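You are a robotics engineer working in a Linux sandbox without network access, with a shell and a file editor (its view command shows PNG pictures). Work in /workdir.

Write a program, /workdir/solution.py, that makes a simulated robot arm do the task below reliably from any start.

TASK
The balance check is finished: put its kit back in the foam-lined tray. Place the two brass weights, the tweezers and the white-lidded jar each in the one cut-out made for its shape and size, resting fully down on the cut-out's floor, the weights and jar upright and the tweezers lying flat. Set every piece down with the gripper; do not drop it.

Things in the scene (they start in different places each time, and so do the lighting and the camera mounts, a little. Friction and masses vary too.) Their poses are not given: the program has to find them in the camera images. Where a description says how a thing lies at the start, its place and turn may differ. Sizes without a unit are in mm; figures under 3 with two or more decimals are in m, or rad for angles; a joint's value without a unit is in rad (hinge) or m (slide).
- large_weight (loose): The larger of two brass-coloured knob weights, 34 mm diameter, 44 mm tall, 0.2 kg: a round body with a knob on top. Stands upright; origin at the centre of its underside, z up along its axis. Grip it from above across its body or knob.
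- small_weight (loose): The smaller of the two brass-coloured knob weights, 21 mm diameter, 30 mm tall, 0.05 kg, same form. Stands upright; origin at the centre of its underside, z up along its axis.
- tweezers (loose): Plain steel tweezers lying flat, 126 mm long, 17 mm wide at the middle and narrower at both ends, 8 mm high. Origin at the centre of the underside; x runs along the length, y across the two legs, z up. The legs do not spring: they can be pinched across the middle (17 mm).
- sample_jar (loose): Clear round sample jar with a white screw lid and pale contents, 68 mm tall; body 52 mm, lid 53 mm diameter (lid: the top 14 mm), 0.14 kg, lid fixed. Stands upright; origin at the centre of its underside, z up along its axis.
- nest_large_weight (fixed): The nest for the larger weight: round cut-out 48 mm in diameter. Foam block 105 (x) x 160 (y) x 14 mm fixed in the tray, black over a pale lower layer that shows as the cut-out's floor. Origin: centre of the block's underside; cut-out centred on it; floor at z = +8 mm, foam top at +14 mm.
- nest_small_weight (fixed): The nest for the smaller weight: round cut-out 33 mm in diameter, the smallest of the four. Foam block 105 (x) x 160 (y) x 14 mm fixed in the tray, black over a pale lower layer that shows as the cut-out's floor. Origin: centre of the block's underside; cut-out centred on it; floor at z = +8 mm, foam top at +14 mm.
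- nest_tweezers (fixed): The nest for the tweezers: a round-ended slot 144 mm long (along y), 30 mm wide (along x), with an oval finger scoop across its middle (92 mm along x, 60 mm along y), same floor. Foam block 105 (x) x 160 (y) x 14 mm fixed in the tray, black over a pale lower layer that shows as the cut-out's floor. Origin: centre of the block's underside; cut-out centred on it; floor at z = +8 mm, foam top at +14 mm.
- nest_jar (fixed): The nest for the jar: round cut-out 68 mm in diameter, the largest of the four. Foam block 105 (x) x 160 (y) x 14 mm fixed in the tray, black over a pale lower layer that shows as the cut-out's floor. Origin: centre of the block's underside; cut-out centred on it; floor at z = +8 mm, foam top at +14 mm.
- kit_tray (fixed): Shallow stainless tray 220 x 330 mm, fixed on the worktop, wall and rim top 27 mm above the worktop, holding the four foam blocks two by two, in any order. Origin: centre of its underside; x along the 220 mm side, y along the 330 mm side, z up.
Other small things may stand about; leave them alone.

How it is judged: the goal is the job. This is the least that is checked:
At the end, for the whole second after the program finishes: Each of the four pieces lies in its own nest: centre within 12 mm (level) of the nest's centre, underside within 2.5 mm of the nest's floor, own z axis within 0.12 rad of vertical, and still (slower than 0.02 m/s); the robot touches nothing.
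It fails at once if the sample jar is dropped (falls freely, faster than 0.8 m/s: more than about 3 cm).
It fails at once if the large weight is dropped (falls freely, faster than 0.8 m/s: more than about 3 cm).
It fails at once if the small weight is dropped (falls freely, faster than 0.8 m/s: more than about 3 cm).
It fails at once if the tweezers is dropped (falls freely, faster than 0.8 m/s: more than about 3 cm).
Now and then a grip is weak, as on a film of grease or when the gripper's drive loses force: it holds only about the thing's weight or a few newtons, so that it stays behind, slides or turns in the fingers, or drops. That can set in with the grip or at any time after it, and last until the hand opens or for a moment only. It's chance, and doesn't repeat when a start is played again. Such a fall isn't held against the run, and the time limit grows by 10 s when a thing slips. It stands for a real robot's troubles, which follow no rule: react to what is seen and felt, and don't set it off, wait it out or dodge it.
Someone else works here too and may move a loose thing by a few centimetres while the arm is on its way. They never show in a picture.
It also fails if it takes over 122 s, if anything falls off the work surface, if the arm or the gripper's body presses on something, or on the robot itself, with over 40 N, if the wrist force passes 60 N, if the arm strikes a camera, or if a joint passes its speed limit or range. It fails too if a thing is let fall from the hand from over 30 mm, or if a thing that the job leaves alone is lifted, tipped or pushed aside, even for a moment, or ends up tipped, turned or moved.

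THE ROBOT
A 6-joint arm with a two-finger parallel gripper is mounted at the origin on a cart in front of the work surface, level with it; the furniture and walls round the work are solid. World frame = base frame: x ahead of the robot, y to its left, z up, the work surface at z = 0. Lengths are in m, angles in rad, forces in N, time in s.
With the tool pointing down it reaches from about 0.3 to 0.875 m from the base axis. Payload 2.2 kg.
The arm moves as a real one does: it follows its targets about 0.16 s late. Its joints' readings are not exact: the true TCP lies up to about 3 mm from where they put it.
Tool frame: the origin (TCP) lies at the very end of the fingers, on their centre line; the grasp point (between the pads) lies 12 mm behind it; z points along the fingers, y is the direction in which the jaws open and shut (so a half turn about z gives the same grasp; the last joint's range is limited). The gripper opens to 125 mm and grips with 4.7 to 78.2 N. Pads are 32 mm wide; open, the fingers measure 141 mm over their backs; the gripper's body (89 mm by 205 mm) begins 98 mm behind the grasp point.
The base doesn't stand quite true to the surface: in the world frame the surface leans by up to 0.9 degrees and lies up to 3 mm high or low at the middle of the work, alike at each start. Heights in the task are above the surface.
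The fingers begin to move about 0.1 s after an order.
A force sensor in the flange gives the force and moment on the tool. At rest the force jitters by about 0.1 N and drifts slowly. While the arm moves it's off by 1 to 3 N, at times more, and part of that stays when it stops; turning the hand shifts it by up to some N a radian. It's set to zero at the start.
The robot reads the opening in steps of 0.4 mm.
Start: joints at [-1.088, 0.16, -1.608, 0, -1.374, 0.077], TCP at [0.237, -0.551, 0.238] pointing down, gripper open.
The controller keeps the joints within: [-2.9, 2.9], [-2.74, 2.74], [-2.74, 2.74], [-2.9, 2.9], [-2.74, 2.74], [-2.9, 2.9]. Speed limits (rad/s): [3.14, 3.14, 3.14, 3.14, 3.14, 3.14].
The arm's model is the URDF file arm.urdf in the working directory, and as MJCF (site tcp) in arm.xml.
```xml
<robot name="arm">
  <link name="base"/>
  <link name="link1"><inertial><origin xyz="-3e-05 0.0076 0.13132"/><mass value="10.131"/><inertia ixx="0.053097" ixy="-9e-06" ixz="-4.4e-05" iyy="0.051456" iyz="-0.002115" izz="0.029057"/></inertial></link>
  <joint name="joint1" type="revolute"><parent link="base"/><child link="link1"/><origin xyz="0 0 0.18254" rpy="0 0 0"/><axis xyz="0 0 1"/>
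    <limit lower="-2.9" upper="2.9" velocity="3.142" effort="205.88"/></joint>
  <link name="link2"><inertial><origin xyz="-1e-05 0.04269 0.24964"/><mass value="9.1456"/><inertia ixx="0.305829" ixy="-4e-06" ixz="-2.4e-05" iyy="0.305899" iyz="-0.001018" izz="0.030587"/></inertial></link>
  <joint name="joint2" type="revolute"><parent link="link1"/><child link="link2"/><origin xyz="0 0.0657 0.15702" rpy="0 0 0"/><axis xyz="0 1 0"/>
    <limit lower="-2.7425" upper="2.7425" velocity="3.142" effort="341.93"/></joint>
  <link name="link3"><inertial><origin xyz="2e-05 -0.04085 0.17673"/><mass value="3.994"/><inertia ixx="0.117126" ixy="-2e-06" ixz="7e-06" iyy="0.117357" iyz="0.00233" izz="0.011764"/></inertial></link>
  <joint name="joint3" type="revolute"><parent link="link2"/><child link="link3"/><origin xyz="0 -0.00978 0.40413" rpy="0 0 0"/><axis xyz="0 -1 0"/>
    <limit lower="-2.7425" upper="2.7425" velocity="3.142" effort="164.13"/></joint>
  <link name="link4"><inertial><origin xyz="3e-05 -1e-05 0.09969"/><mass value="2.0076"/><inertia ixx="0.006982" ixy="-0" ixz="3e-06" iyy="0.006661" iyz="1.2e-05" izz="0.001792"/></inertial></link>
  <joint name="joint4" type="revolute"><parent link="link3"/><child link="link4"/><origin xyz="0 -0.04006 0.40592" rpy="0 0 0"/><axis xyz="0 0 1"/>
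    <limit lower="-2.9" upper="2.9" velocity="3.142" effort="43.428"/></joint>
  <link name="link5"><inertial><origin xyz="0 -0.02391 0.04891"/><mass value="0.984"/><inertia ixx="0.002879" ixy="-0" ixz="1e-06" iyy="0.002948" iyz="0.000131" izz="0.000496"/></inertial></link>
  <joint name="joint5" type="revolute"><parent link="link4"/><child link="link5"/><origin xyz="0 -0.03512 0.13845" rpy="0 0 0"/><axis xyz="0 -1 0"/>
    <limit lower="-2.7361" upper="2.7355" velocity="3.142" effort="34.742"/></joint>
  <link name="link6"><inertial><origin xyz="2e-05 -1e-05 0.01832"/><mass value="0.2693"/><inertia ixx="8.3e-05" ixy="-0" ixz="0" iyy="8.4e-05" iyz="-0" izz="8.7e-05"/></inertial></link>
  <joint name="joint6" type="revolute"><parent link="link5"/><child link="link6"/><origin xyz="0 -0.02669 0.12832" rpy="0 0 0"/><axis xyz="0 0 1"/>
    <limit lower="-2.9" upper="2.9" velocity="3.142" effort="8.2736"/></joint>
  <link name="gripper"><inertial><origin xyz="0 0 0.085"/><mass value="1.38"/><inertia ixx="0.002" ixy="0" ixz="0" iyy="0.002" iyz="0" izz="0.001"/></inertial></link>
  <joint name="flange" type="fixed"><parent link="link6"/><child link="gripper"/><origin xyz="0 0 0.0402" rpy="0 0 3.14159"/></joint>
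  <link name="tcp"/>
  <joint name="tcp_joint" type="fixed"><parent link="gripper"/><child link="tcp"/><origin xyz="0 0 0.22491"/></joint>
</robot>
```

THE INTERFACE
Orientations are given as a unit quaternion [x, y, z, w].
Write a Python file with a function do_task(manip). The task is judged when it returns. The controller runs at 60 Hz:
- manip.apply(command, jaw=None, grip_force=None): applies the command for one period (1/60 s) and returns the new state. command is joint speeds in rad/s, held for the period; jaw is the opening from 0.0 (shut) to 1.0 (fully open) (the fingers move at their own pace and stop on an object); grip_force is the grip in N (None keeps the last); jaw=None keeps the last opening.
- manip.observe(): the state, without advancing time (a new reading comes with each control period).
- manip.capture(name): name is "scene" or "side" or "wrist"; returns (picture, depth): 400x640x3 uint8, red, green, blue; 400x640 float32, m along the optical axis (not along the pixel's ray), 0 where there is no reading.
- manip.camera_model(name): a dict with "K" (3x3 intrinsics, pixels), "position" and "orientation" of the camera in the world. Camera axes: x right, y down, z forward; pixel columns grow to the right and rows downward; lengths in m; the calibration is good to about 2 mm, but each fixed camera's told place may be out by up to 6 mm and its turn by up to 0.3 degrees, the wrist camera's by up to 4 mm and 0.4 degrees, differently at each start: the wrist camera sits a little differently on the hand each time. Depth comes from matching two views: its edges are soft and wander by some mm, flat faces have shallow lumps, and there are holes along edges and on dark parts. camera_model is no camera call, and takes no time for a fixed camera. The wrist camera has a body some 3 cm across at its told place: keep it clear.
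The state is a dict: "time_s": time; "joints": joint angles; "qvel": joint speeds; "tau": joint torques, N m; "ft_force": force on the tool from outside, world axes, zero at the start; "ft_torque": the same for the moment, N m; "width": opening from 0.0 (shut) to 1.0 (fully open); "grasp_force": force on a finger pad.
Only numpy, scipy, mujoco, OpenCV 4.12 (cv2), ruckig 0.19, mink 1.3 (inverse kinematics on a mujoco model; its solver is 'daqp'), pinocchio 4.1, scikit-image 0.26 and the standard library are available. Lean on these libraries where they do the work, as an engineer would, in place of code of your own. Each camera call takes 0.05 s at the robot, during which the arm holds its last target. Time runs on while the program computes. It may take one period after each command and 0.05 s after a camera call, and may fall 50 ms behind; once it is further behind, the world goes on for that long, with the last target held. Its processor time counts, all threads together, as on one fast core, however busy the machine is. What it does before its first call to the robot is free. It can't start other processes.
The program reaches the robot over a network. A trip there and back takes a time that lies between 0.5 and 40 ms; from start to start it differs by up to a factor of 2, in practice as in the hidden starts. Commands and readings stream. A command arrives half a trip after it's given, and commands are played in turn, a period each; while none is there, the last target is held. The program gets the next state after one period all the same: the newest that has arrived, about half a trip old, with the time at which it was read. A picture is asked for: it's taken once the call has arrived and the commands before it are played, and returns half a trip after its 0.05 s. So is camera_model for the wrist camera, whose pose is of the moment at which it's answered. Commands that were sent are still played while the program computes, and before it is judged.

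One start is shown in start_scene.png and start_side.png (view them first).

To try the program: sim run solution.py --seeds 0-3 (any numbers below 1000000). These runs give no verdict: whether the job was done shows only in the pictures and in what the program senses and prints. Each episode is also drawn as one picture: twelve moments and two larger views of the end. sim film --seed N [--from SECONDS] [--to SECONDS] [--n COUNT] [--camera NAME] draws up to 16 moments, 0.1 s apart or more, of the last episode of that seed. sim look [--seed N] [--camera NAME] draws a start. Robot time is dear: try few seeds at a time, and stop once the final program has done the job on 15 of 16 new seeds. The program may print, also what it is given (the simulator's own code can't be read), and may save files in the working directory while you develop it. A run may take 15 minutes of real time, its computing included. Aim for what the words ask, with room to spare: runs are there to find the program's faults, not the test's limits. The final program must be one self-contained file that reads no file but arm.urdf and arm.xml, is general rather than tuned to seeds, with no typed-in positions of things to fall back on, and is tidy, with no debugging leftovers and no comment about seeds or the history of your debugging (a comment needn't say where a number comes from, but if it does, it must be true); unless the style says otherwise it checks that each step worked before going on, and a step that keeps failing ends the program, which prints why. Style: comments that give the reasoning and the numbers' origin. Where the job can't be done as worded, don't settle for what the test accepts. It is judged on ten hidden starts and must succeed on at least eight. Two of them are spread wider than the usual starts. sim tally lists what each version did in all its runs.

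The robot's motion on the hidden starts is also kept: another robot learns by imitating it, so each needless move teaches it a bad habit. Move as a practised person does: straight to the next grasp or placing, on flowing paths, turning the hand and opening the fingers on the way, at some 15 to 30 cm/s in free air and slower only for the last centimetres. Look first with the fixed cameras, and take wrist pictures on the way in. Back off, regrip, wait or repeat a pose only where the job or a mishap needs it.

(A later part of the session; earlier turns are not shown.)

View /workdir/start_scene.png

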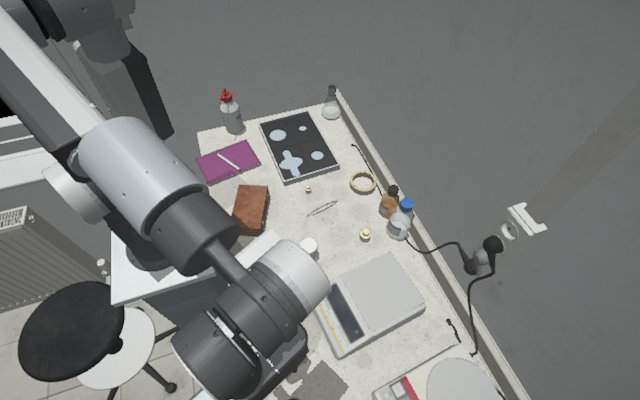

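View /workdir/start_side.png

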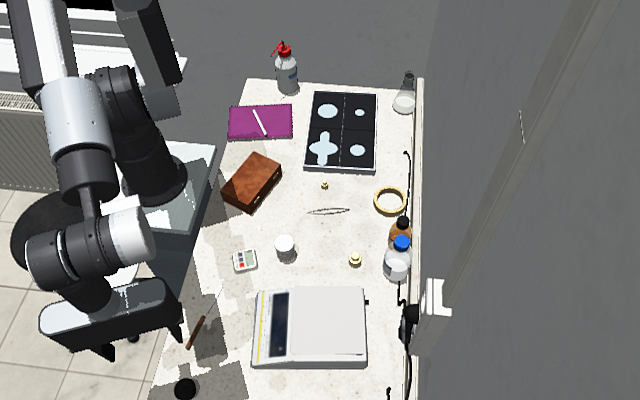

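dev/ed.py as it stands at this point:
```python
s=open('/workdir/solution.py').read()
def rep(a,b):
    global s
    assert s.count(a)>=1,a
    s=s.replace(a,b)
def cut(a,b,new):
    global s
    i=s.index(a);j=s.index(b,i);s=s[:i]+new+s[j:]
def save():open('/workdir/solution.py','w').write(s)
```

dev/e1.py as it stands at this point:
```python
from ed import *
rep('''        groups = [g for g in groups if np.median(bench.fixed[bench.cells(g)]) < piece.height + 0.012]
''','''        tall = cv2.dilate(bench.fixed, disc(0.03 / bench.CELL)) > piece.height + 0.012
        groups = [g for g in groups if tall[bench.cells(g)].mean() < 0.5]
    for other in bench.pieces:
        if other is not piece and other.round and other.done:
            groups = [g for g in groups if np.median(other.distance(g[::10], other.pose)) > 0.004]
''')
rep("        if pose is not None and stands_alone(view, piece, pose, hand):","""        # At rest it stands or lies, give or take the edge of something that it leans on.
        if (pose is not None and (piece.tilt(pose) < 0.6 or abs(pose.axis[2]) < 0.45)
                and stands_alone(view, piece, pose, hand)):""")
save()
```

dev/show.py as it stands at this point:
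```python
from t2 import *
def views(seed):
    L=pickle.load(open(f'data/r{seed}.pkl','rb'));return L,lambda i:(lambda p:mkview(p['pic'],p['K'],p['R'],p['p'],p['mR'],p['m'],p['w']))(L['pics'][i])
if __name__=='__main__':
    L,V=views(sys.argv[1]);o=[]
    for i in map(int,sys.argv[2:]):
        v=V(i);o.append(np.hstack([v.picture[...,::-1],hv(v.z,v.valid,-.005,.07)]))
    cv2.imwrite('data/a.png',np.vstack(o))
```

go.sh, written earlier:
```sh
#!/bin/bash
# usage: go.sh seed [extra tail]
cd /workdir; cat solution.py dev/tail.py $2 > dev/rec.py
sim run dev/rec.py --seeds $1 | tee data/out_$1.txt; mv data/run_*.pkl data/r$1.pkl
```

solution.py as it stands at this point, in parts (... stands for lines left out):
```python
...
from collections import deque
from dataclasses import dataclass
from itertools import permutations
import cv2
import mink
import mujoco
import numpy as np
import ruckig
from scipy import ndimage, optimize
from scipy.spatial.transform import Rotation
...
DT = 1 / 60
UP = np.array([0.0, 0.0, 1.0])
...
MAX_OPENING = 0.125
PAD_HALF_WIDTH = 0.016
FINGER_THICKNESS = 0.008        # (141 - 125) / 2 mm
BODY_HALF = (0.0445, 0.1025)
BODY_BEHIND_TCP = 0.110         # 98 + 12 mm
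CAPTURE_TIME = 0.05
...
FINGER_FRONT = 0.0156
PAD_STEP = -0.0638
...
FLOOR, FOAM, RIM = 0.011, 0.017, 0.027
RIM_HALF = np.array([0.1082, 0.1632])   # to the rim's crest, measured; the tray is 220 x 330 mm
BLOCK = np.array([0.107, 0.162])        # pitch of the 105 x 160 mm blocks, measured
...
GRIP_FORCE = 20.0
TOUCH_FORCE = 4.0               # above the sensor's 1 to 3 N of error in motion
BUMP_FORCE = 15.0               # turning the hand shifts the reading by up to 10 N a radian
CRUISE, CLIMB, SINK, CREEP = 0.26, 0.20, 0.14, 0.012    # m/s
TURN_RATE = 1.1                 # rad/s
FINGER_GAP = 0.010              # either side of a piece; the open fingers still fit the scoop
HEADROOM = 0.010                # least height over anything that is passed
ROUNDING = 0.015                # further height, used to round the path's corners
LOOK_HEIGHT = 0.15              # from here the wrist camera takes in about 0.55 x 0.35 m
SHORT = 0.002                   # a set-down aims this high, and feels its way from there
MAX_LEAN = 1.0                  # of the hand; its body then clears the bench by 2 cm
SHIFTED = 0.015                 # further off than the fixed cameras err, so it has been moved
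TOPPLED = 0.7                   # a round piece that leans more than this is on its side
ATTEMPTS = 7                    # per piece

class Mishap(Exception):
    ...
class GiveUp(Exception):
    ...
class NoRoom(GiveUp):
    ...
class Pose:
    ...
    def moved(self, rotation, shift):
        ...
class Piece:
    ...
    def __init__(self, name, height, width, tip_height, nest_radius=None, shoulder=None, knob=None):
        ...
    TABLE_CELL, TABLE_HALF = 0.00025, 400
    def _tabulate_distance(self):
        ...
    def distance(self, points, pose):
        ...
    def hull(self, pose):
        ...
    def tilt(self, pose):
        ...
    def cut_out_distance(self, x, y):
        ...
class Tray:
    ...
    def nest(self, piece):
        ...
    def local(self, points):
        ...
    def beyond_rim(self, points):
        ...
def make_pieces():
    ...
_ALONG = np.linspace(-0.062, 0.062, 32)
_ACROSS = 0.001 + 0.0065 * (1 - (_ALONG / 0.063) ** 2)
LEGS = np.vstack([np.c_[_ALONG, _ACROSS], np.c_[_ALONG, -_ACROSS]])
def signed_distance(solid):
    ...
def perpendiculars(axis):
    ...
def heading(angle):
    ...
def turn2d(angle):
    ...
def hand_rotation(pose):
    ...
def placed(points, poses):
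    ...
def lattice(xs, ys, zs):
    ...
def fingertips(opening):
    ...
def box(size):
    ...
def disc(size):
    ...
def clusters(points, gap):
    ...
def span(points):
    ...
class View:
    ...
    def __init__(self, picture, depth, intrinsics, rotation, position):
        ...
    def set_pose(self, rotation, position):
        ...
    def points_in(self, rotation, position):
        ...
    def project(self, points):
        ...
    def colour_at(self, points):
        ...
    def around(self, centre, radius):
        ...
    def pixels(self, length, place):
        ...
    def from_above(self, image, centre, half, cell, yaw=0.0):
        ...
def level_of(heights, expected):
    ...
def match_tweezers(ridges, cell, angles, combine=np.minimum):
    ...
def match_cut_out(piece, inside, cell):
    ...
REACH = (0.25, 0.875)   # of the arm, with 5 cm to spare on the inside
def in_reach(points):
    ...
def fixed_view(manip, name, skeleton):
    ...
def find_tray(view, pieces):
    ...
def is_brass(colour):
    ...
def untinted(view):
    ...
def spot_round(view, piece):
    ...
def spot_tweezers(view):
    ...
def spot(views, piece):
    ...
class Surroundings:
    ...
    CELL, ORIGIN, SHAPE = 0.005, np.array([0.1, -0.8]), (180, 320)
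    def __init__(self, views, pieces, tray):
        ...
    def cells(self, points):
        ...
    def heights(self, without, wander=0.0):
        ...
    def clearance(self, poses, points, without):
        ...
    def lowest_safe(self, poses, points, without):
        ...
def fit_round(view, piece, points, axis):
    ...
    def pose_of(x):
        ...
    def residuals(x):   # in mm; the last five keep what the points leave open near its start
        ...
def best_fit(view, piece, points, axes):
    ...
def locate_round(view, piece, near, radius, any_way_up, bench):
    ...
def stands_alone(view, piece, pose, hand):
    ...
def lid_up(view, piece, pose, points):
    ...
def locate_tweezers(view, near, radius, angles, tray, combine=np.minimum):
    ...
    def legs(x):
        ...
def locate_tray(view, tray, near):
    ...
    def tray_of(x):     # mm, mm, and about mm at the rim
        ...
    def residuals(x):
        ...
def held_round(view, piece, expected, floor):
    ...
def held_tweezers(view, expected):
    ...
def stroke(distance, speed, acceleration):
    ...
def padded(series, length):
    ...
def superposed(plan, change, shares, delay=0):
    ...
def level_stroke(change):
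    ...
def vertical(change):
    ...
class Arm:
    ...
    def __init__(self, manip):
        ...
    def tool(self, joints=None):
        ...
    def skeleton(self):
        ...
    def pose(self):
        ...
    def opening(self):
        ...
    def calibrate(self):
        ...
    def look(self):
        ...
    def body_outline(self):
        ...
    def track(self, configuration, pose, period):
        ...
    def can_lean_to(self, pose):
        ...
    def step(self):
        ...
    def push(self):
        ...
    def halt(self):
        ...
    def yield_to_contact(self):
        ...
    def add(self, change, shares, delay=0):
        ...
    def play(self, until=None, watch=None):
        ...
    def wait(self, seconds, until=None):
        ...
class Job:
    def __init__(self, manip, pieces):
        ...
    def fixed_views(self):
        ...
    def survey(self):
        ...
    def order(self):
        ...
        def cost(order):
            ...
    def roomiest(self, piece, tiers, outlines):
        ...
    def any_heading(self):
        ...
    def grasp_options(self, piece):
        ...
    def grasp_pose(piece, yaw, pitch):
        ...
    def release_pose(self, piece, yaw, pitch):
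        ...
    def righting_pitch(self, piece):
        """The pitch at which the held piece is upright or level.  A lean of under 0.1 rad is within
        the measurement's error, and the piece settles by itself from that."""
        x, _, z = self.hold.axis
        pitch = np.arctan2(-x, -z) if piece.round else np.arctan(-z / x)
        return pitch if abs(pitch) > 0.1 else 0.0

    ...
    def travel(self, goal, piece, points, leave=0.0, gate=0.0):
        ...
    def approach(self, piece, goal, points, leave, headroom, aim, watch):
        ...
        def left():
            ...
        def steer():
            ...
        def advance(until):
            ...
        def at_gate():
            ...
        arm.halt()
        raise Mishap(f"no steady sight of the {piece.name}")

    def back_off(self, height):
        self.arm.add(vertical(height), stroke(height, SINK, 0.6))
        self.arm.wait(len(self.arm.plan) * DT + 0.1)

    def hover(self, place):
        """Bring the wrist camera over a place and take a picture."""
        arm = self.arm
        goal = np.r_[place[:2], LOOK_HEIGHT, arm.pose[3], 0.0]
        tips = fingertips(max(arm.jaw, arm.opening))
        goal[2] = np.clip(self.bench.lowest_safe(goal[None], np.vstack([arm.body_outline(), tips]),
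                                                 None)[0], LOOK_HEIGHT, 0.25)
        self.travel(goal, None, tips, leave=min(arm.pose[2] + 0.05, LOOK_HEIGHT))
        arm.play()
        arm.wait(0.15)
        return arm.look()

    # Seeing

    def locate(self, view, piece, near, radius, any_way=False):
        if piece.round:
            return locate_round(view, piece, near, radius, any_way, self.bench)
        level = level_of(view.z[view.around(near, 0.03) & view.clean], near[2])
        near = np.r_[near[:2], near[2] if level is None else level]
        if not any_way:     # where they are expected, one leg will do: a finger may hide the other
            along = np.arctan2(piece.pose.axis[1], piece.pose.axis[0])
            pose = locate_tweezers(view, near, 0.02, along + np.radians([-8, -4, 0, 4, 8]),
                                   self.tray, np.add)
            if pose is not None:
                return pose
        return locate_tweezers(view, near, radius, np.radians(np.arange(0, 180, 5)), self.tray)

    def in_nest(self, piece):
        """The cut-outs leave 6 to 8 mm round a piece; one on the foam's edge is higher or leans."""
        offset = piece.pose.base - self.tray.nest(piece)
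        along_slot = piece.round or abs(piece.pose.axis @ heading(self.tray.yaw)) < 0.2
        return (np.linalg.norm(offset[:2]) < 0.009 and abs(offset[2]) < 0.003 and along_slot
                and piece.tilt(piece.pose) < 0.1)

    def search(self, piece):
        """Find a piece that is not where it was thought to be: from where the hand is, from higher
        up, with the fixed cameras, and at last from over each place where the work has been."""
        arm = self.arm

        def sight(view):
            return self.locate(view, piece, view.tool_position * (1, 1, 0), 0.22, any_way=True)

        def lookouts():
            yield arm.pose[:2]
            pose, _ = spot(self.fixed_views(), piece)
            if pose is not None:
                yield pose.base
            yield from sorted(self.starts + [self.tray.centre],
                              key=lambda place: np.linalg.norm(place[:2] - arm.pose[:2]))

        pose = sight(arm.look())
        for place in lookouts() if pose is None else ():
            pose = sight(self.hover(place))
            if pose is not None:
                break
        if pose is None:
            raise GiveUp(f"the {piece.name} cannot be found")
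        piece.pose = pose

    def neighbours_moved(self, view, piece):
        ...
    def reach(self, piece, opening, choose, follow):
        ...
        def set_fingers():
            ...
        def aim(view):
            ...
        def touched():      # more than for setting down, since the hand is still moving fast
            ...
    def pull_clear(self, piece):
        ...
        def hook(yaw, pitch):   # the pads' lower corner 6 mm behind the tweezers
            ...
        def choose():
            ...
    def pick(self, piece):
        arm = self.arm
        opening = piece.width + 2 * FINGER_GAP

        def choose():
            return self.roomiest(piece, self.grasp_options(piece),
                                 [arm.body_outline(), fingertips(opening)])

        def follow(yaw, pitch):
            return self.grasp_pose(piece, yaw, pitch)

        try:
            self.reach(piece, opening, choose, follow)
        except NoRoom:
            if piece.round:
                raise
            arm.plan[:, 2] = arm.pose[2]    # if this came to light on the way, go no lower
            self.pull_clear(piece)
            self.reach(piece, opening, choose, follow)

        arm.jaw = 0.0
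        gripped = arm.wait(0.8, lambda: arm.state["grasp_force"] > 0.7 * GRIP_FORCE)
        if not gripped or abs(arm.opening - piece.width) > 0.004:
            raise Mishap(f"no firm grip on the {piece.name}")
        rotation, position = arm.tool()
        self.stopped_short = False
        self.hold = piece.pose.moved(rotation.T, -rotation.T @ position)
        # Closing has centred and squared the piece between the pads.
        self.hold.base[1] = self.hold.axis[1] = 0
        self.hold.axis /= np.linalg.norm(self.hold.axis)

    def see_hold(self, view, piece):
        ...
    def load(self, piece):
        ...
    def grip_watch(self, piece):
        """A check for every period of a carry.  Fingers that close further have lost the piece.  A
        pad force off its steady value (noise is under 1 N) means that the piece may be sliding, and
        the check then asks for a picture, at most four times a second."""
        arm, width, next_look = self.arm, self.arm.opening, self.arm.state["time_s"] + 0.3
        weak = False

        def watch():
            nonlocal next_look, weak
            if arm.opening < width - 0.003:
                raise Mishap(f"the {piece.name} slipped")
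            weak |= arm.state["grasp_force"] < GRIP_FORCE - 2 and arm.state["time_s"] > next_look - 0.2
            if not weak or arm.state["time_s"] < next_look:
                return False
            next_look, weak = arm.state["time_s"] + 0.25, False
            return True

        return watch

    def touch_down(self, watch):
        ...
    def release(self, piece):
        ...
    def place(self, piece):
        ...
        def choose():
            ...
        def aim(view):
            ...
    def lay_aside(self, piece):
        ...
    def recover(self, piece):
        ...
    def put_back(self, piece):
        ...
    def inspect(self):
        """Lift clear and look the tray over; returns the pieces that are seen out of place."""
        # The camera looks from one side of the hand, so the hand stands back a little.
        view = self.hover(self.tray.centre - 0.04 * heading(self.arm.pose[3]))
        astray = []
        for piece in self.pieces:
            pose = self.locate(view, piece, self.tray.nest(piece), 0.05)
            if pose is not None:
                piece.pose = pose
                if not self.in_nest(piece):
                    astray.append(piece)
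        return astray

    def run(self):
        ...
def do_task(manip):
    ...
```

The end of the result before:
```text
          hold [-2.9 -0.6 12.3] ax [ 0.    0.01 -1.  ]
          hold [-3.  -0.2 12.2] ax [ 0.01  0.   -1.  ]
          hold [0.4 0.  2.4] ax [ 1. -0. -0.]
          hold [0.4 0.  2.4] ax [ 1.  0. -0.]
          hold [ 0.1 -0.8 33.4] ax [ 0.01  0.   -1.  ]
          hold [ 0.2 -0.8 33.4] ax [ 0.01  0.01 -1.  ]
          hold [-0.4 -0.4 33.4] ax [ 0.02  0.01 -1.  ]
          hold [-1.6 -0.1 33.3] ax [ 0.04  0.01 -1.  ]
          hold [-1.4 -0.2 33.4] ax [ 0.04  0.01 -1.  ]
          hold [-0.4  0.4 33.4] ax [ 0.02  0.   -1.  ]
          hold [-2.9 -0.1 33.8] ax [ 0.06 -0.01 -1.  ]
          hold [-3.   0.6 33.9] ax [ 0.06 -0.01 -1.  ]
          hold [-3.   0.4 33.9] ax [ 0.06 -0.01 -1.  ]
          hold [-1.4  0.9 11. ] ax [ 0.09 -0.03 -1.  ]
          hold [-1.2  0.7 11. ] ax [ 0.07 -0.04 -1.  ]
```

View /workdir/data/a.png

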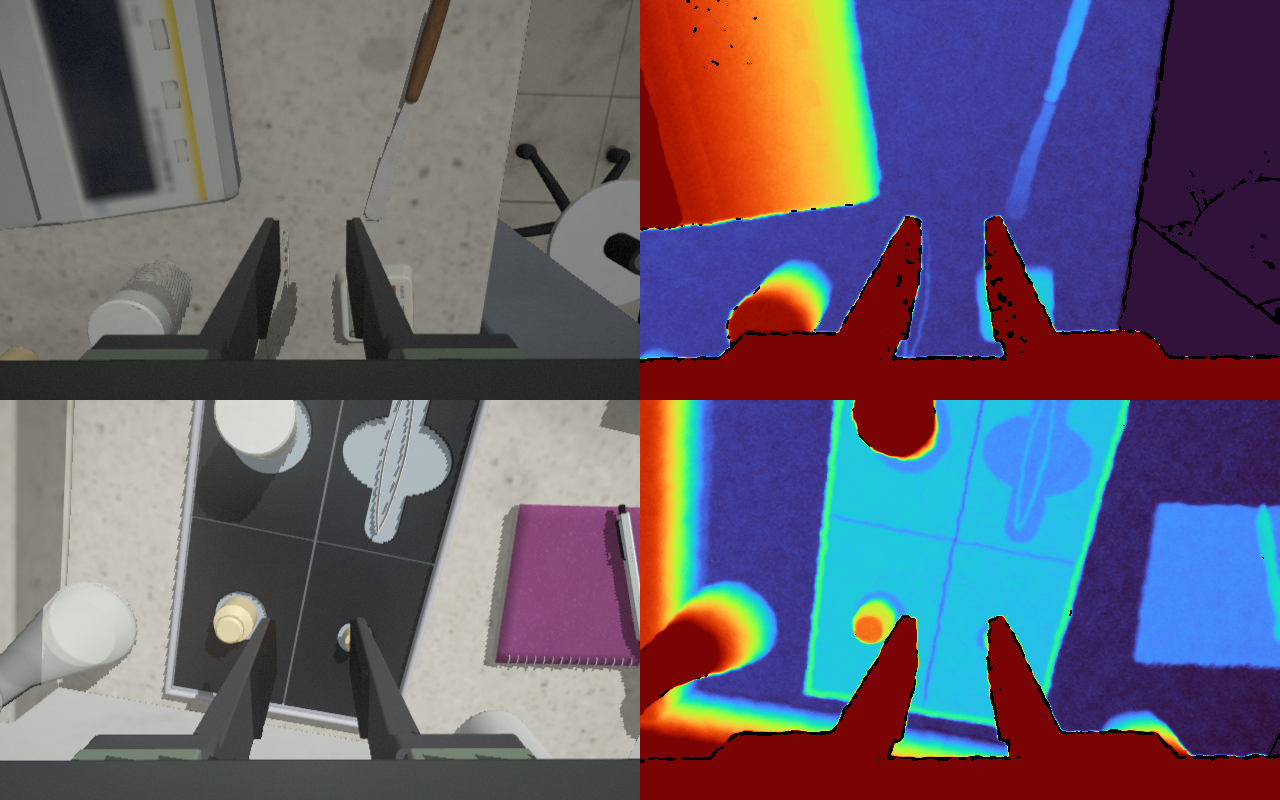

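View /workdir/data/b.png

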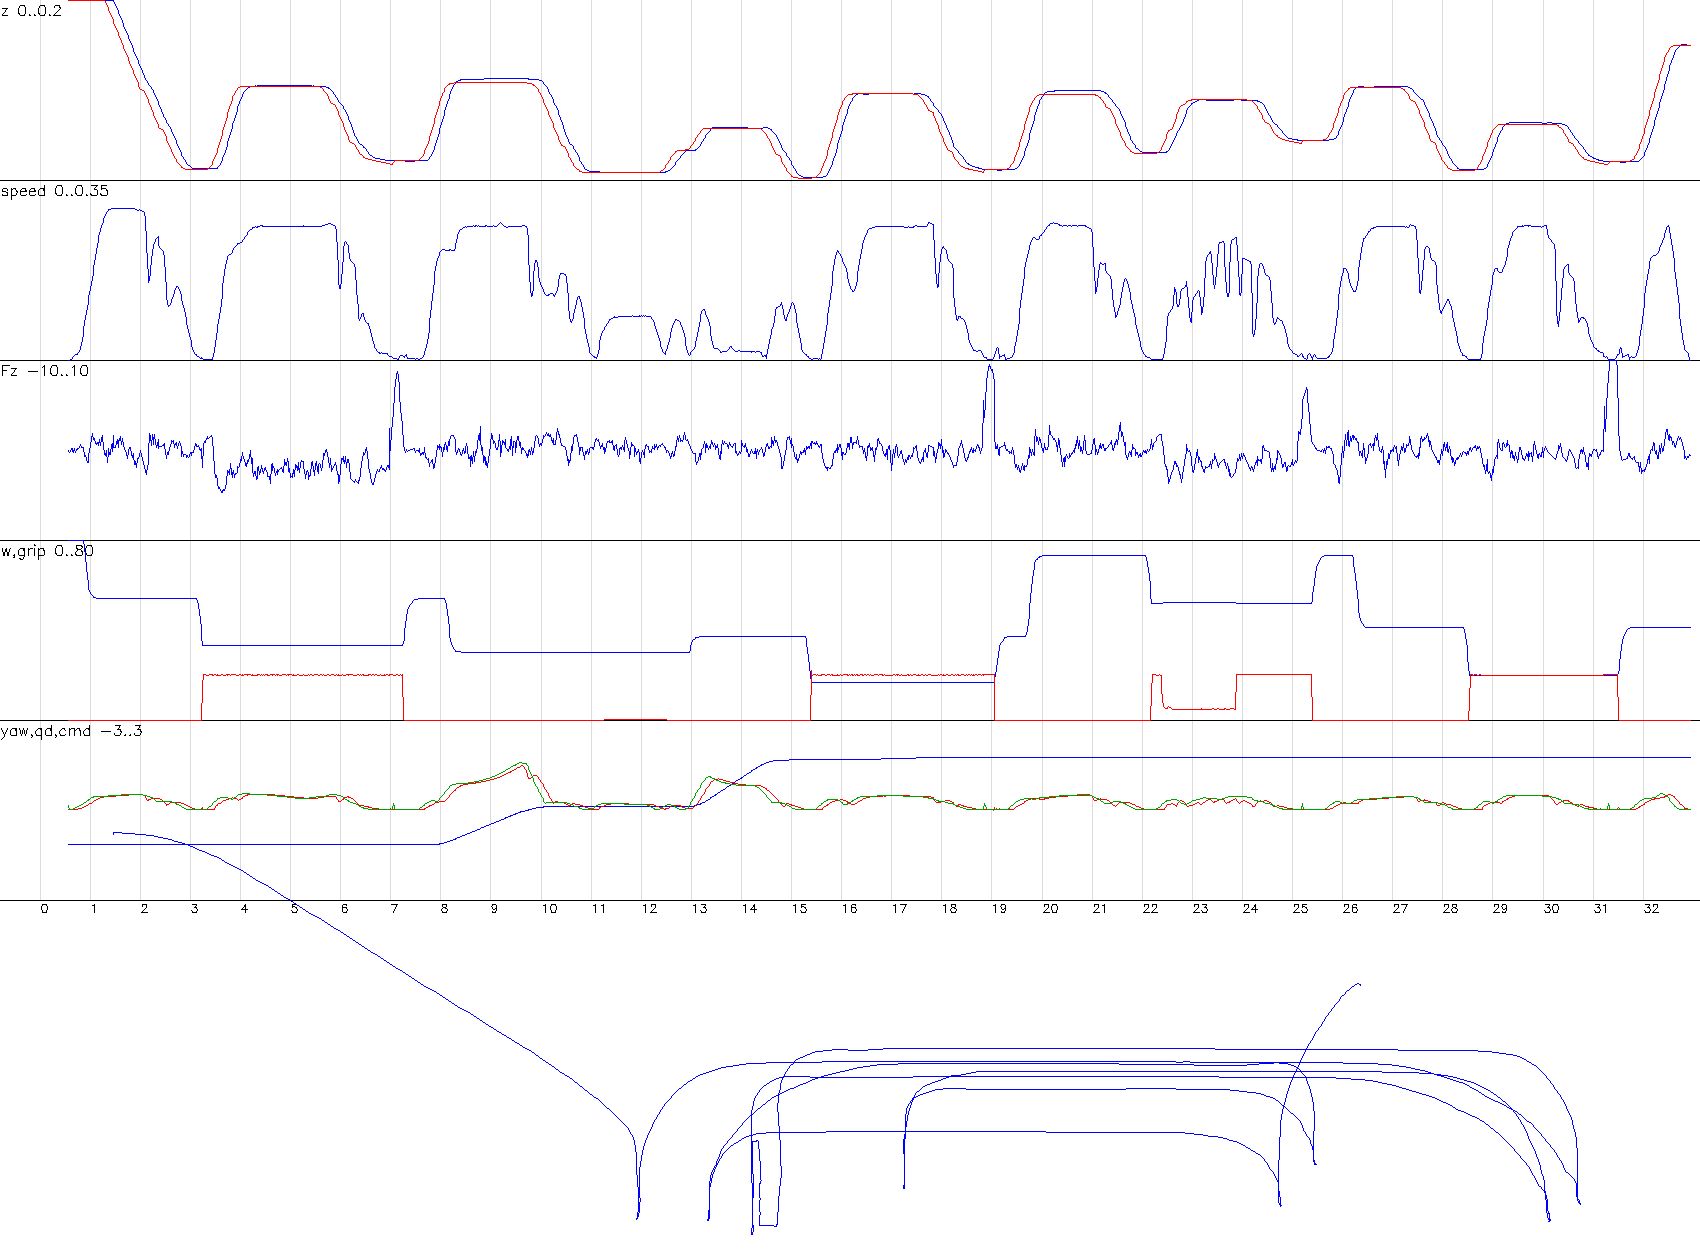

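```bash
cd /workdir; cat > dev/e1.py <<'E'
from ed import *
cut("    def in_nest(","    def search(",'''    def in_nest(self, piece):
        """Within the cut-out and down on its floor, to the 2 to 3 mm that can be seen.  One side on
        the foam would tilt a piece by 6 mm over its width; 60 % of that is the limit."""
        outline = self.tray.local(piece.hull(piece.pose)) - self.tray.blocks[piece]
        return (piece.cut_out_distance(*outline.T).max() < 0.002
                and abs(piece.pose.base[2] - self.tray.nest(piece)[2]) < 0.003
                and piece.tilt(piece.pose) < 0.6 * (FOAM - FLOOR) / piece.width)

''')
rep('''A lean of under 0.1 rad is within
        the measurement's error, and the piece settles by itself from that."""''','''Up to 0.15 rad is left alone: the
        small weight's lean is measured no better, and a piece settles by itself from that."""''')
rep("if abs(pitch) > 0.1 else","if abs(pitch) > 0.15 else")
cut("    def hover(","    # Seeing",'''    def hover(self, place):
        """Bring the wrist camera over a place and take a picture, the fingers opened out of its way."""
        arm = self.arm
        goal = np.r_[place[:2], LOOK_HEIGHT, arm.pose[3], 0.0]
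        tips = fingertips(arm.opening)
        wide = np.vstack([arm.body_outline(), fingertips(MAX_OPENING)])
        goal[2] = np.clip(self.bench.lowest_safe(goal[None], wide, None)[0], LOOK_HEIGHT, 0.25)
        self.travel(goal, None, tips, leave=min(arm.pose[2] + 0.05, LOOK_HEIGHT))
        arm.play(lambda: arm.pose[2] > goal[2] - 0.04)
        arm.jaw = MAX_OPENING
        arm.play()
        arm.wait(0.15)
        return arm.look()

''')
rep("LOOK_HEIGHT = 0.15 ","LOOK_HEIGHT = 0.16 ")
rep("self.tray.centre - 0.04 * heading","self.tray.centre - 0.015 * heading")
rep("at most four times a second","at most twice a second")
rep('''next_look, weak = arm.state["time_s"] + 0.25, False''','''next_look, weak = arm.state["time_s"] + 0.5, False''')
rep('''            weak |= arm.state["grasp_force"] < GRIP_FORCE - 2 and arm.state["time_s"] > next_look - 0.2
''','''            weak |= arm.state["grasp_force"] < GRIP_FORCE - 2
''')
rep('''arm.state["grasp_force"] > 0.7 * GRIP_FORCE)''','''arm.state["grasp_force"] > GRIP_FORCE - 1.5)''')
rep('''        if not gripped or abs(arm.opening - piece.width) > 0.004:''','''        if not gripped or abs(arm.opening - piece.width) > 0.004:''')
save()
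E
(cd dev; python e1.py)
cat > dev/topple.py <<'E'

def _run(self):
    self.survey();arm=self.arm
    for piece in self.order():
        if piece.round:
            self.pick(piece)
            yaw=np.arctan2(arm.pose[1],arm.pose[0])-np.pi/2+0.3
            load=self.load(piece);pose=np.r_[arm.pose[:2],0,yaw,-0.98];pose[2]=SHORT-placed(load,pose[None])[0,:,2].min()
            self.travel(pose,piece,load,0.06,pose[2]+.015);arm.play(lambda:len(arm.plan)<24);self.touch_down(None);self.release(piece);arm.wait(.4)
            self.back_off(.07);piece.pose=None;print('TOPPLED',piece.name)
            self.hover(arm.pose)
            if piece.name=='large weight':
                _c=Arm.can_lean_to;_la=Job.lay_aside
                Arm.can_lean_to=lambda s,p:False
                def la(s,p):Arm.can_lean_to=_c;print('LAY ASIDE');_la(s,p)
                Job.lay_aside=la
        self.put_back(piece)
    print(self.inspect())
Job.run=_run
E
dev/go.sh 8 dev/topple.py | grep -v -E "locate_tray|held_"
```

```text
seed 8: stopped at 63.83 s: the program stopped with an error, or used up its computing time (63.83 s, 0.99 s of it while the program computed)
  peaks (forces smoothed over 0.04 s; joint_speed as a share of its limit): {'wrist_N': 23.75, 'joint_speed': 0.7}; upsets: ['sample_jar was moved 16 mm at 11.3 s']
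  printed:
    Traceback (most recent call last):
      File "/workdir/dev/rec.py", line 1619, in do_task
        _LOG.pop('arm',None);pickle.dump(_LOG,open('/workdir/data/run_%d.pkl'%_t.time_ns(),'wb'))
                             ~~~~~~~~~~~^^^^^^^^^^^^^^^^^^^^^^^^^^^^^^^^^^^^^^^^^^^^^^^^^^^^^^^^^
    OSError: [Errno 27] File too large
    0.07 PICK small weight [ 396.9 -273.5    0. ] ax [0. 0. 1.] nest [606.2 310.   11. ]
       2.12 #1 locate_round ['small weight'] None 8ms
       2.51 #2 locate_round ['small weight'] [ 3.937e+02 -2.605e+02 -3.000e-01] ax [ 0.02 -0.03  1.  ] 32ms
       2.84 #3 locate_round ['small weight'] [ 394.3 -259.1    0. ] ax [-0.   -0.03  1.  ] 20ms
       3.69 held [-1.3  0.   9.6] ax [ 0.03  0.   -1.  ] w 19.6 pose [ 0.3943 -0.2594  0.009  -1.1655  0.    ]
       6.21 contact tcp [ 396.1 -259.3   13.8] cmd 10.2 end 6.9 push [-0.3  3.1  5.1]
    TOPPLED small weight
       9.91 #5 locate_round ['small weight'] [ 397.1 -262.4    9.3] ax [ 0.31  0.95 -0.07] 60ms
    9.91 PICK small weight [ 397.1 -262.4    9.3] ax [ 0.31  0.95 -0.07] nest [606.2 310.   11. ]
       11.03 #6 locate_round ['small weight'] [ 399.3 -263.2    9.4] ax [ 0.22  0.97 -0.03] 40ms
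       11.81 held [ 7.6  0.  12.4] ax [-0.73  0.   -0.68] w 18.5 pose [ 0.4024 -0.2496  0.0118 -1.7969 -0.7854]
          hold [ 6.3  0.  13.3] ax [-0.65  0.   -0.76]
          hold [ 6.5 -0.3 13.3] ax [-0.66  0.02 -0.76]
       15.21 contact tcp [601.3 316.   25. ] cmd 22.7 end 14.6 push [-0.8 -2.6  4.2]
       15.59 #9 locate_round ['small weight'] [602.9 320.8   8.8] ax [-0.02 -0.03  1.  ] 24ms
    15.59 PICK large weight [549.1 -41.    0. ] ax [0. 0. 1.] nest [516.1 147.8   8.3]
       17.26 #10 locate_round ['large weight'] [546.7 -25.1  -1.4] ax [-0.01  0.01  1.  ] 31ms
       17.63 #11 locate_round ['large weight'] [548.  -24.   -1.2] ax [0.   0.02 1.  ] 28ms
       18.43 held [-0.4  0.  10.9] ax [-0.02  0.   -1.  ] w 33.1 pose [ 0.548  -0.0238  0.0088 -1.7969  0.    ]
       20.87 contact tcp [549.1 -24.5  18.2] cmd 14.0 end 12.3 push [0.1 1.2 4.5]
    TOPPLED large weight
       24.57 #13 locate_round ['large weight'] [545.9 -18.4  15. ] ax [-0.26  0.96 -0.06] 64ms
    24.57 PICK large weight [545.9 -18.4  15. ] ax [-0.26  0.96 -0.06] nest [516.1 147.8   8.3]
       25.72 #14 locate_round ['large weight'] [545.9 -17.9  15.5] ax [-0.27  0.96 -0.03] 65ms
       26.50 held [  9.1   0.  -14.3] ax [-1.    0.    0.03] w 33.1 pose [ 5.4320e-01 -8.3000e-03  2.0000e-04 -1.3002e+00  0.0000e+00]
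    LAY ASIDE
       28.51 contact tcp [549.8 -41.6   1.3] cmd -1.6 end -5.0 push [-0.7  0.4  4.1]
       29.61 #15 locate_round ['large weight'] [549.1 -51.5  15.9] ax [ 0.09  1.   -0.03] 76ms
    29.61 PICK large weight [549.1 -51.5  15.9] ax [ 0.09  1.   -0.03] nest [516.1 147.8   8.3]
       30.82 #16 locate_round ['large weight'] [550.  -51.7  15.5] ax [ 0.09  1.   -0.02] 58ms
       31.63 held [17.   0.  13.1] ax [-0.72  0.   -0.69] w 32.7 pose [ 0.5518 -0.0305  0.0114 -1.6583 -0.7854]
          hold [17.5  0.1 12.7] ax [-0.72  0.   -0.69]
          hold [17.4  0.2 12.7] ax [-0.72  0.01 -0.7 ]
       34.40 contact tcp [516.8 148.7  30.6] cmd 27.5 end 21.9 push [-0.5 -0.2  4.2]
       34.78 #19 locate_round ['large weight'] [516.9 146.4   9.2] ax [ 0.   -0.01  1.  ] 25ms
    34.78 PICK jar [ 584.5 -174.4    0. ] ax [0. 0. 1.] nest [622.9 158.4   8.5]
       36.38 #20 locate_round ['jar'] [ 597.8 -146.    -1. ] ax [0.   0.01 1.  ] 40ms
       36.88 #21 locate_round ['jar'] [ 598.8 -145.3   -0.8] ax [-0.  0.  1.] 35ms
       37.73 held [-0.9  0.  31.1] ax [-0.  0. -1.] w 52.0 pose [ 0.5988 -0.1451  0.0292 -1.6583 -0.    ]
       40.20 contact tcp [ 600.1 -145.4   36.3] cmd 32.2 end 32.1 push [ 0.1 -0.2  4.1]
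    TOPPLED jar
       43.92 #23 locate_round ['jar'] [ 600.6 -103.4   25.1] ax [ 0.   -1.   -0.02] 72ms
    43.92 PICK jar [ 600.6 -103.4   25.1] ax [ 0.   -1.   -0.02] nest [622.9 158.4   8.5]
       44.94 #24 locate_round ['jar'] [ 600.  -103.3   25.6] ax [ 0.01 -1.   -0.02] 57ms
       45.88 held [-30.9   0.  -24.2] ax [1.   0.   0.03] w 49.1 pose [ 6.0040e-01 -1.3330e-01  4.0000e-04 -1.5572e+00  0.0000e+00]
    LAY ASIDE
       47.89 contact tcp [549.8 -42.2   1. ] cmd -1.9 end -4.9 push [-0.9  0.1  4.4]
       49.01 #25 locate_round ['jar'] [553.4 -10.9  25.3] ax [-0.08 -1.   -0.02] 72ms
    49.01 PICK jar [553.4 -10.9  25.3] ax [-0.08 -1.   -0.02] nest [622.9 158.4   8.5]
       50.21 #26 locate_round ['jar'] [547.2 -78.2  22.9] ax [0.07 1.   0.02] 61ms
       52.10 #27 locate_round ['jar'] [549.  -79.6  23.1] ax [0.07 1.   0.03] 60ms
       53.05 held [37.   0.  21.9] ax [-0.68  0.   -0.73] w 52.3 pose [ 0.552  -0.0384  0.0112 -1.6427 -0.7854]
          hold [37.3  1.2 21.4] ax [-0.68 -0.02 -0.73]
          hold [37.5  1.1 21.4] ax [-0.68 -0.01 -0.73]
       55.85 contact tcp [624.5 171.   50.5] cmd 47.5 end 42.0 push [-0.9  0.3  4.2]
       56.23 #30 locate_round ['jar'] [623.6 158.2   9.2] ax [0.01 0.   1.  ] 45ms
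    56.23 PICK tweezers [ 524.5 -150.     0. ] ax [-0.1   0.99  0.  ] nest [497.6 307.1   8.7]
       57.97 #31 locate_tweezers [] [ 5.200e+02 -1.519e+02 -5.000e-01] ax [-0.1   0.99  0.  ] 30ms
       58.35 #32 locate_tweezers [] [ 5.208e+02 -1.487e+02 -2.000e-01] ax [-0.1   0.99  0.  ] 26ms
       59.00 held [-1.2  0.   2.5] ax [-1.  0. -0.] w 16.7 pose [ 5.2080e-01 -1.4870e-01  1.3000e-03 -1.4704e+00 -0.0000e+00]
          hold [-1.2  0.   2.5] ax [-1.  0. -0.]
          hold [-1.2  0.   2.5] ax [-1.  0. -0.]
       62.03 contact tcp [500.4 305.9  11.2] cmd 8.0 end 2.9 push [-1.   0.2  5.3]
       62.42 #35 locate_tweezers [] [500.3 307.    8.9] ax [-0.12  0.99  0.  ] 26ms
       63.82 #36 locate_round ['large weight'] [517.1 145.5   8.4] ax [-0.01 -0.    1.  ] 27ms
       63.82 #36 locate_round ['small weight'] [603.2 319.7   7.7] ax [ 0.03 -0.03  1.  ] 25ms
       63.82 #36 locate_round ['jar'] [625.5 156.5   8.8] ax [-0. -0.  1.] 38ms
       63.82 #36 locate_tweezers [] [500.5 308.4   8.5] ax [-0.12  0.99  0.  ] 31ms
    []
    All four pieces are in their nests.
seed 8 drawn, picture: /workdir/pics/film_48_8.png
1 run
```

View /workdir/pics/film_48_8.png

```bash
cd /workdir; ls -la data/r8.pkl; sim film --seed 8 --from 43.5 --to 56 --n 16 --camera wrist
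```

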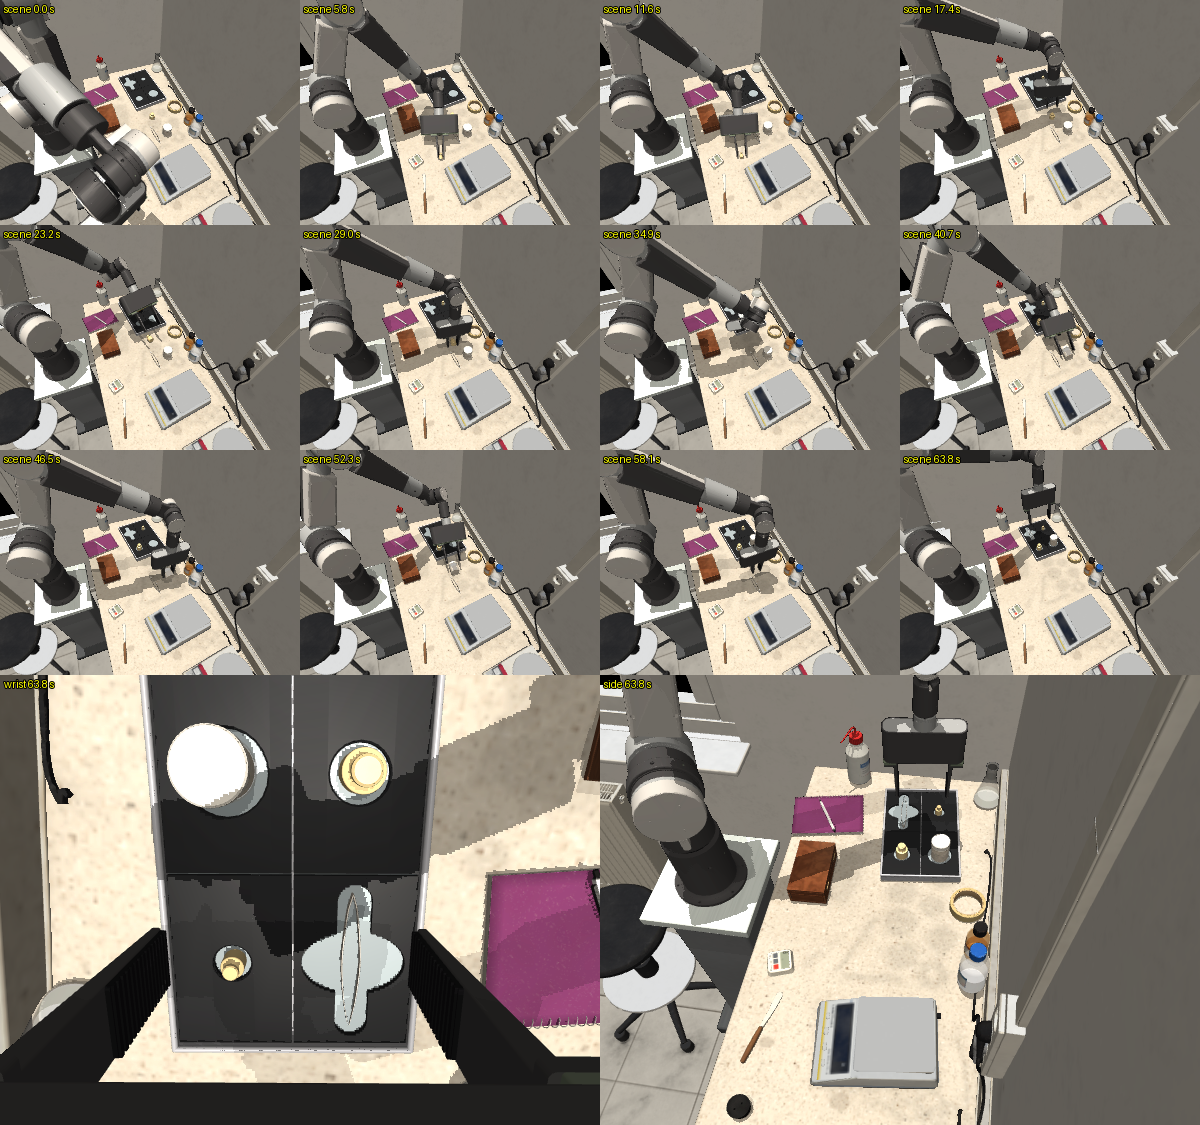

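```text
-rw-r--r-- 1 agent agent 67108864 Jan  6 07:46 data/r8.pkl
picture: /workdir/pics/part_1_8.png
```

View /workdir/pics/part_1_8.png

```bash
cd /workdir; cat > dev/salv.py <<'E'
import pickle,io
# recover the complete pictures from the truncated recording
class U(pickle._Unpickler):pass
u=U(open('data/r8.pkl','rb'))
try:u.load()
except Exception as e:print(type(e))
pics=[x for x in u.memo.values() if isinstance(x,dict) and 'mR' in x and 'w' in x];print(len(pics))
pickle.dump({'pics':pics},open('data/top.pkl','wb'))
E
python dev/salv.py; cat > dev/t8.py <<'E'
from show import *
P=pickle.load(open('data/top.pkl','rb'))['pics'];o=[]
for i in range(23,28):
    p=P[i];v=mkview(p['pic'],p['K'],p['R'],p['p'],p['mR'],p['m'],p['w']);o.append(np.vstack([v.picture[60:400,170:470,::-1],hv(v.z,v.valid,.02,.06)[60:400,170:470]]))
cv2.imwrite('data/a.png',np.hstack(o))
E
python dev/t8.py
```

View /workdir/data/a.png

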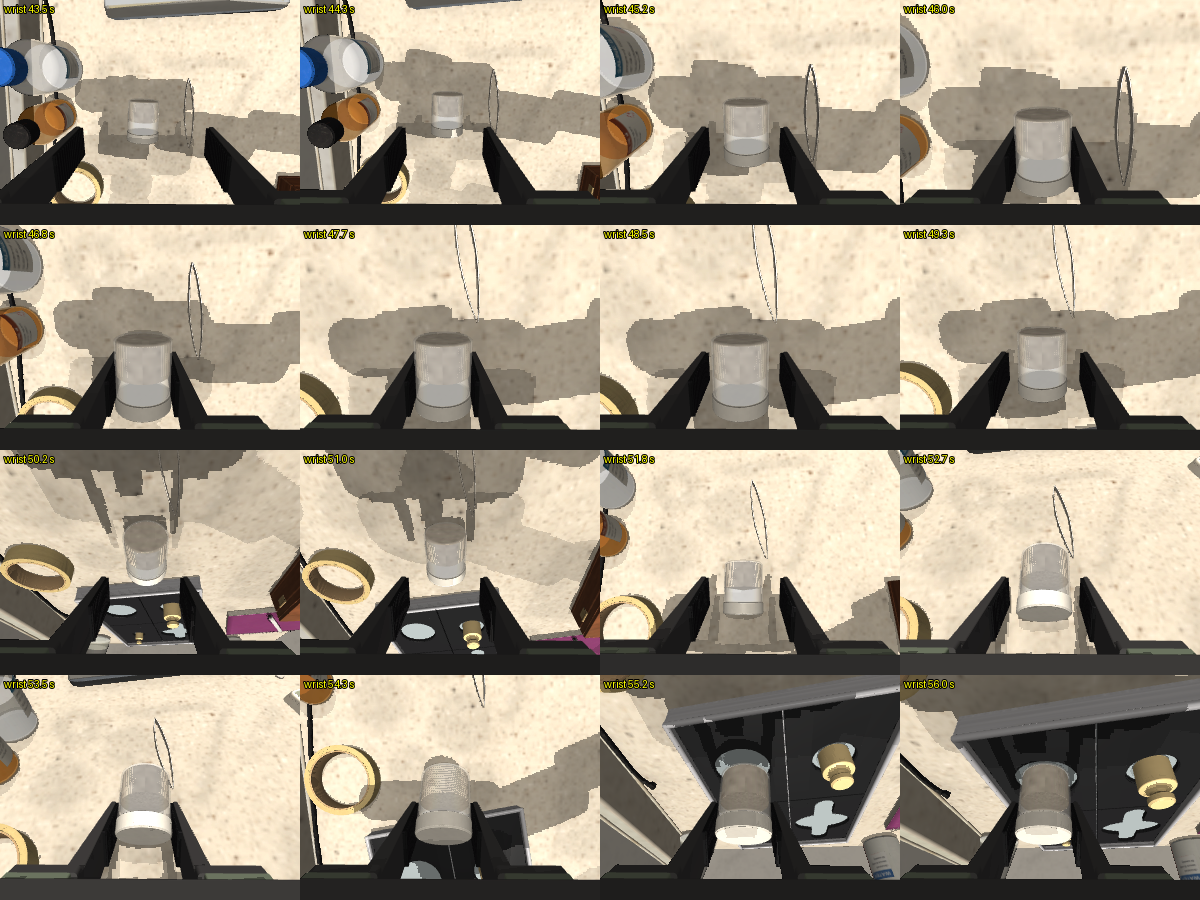

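```text
<class 'EOFError'>
36
```

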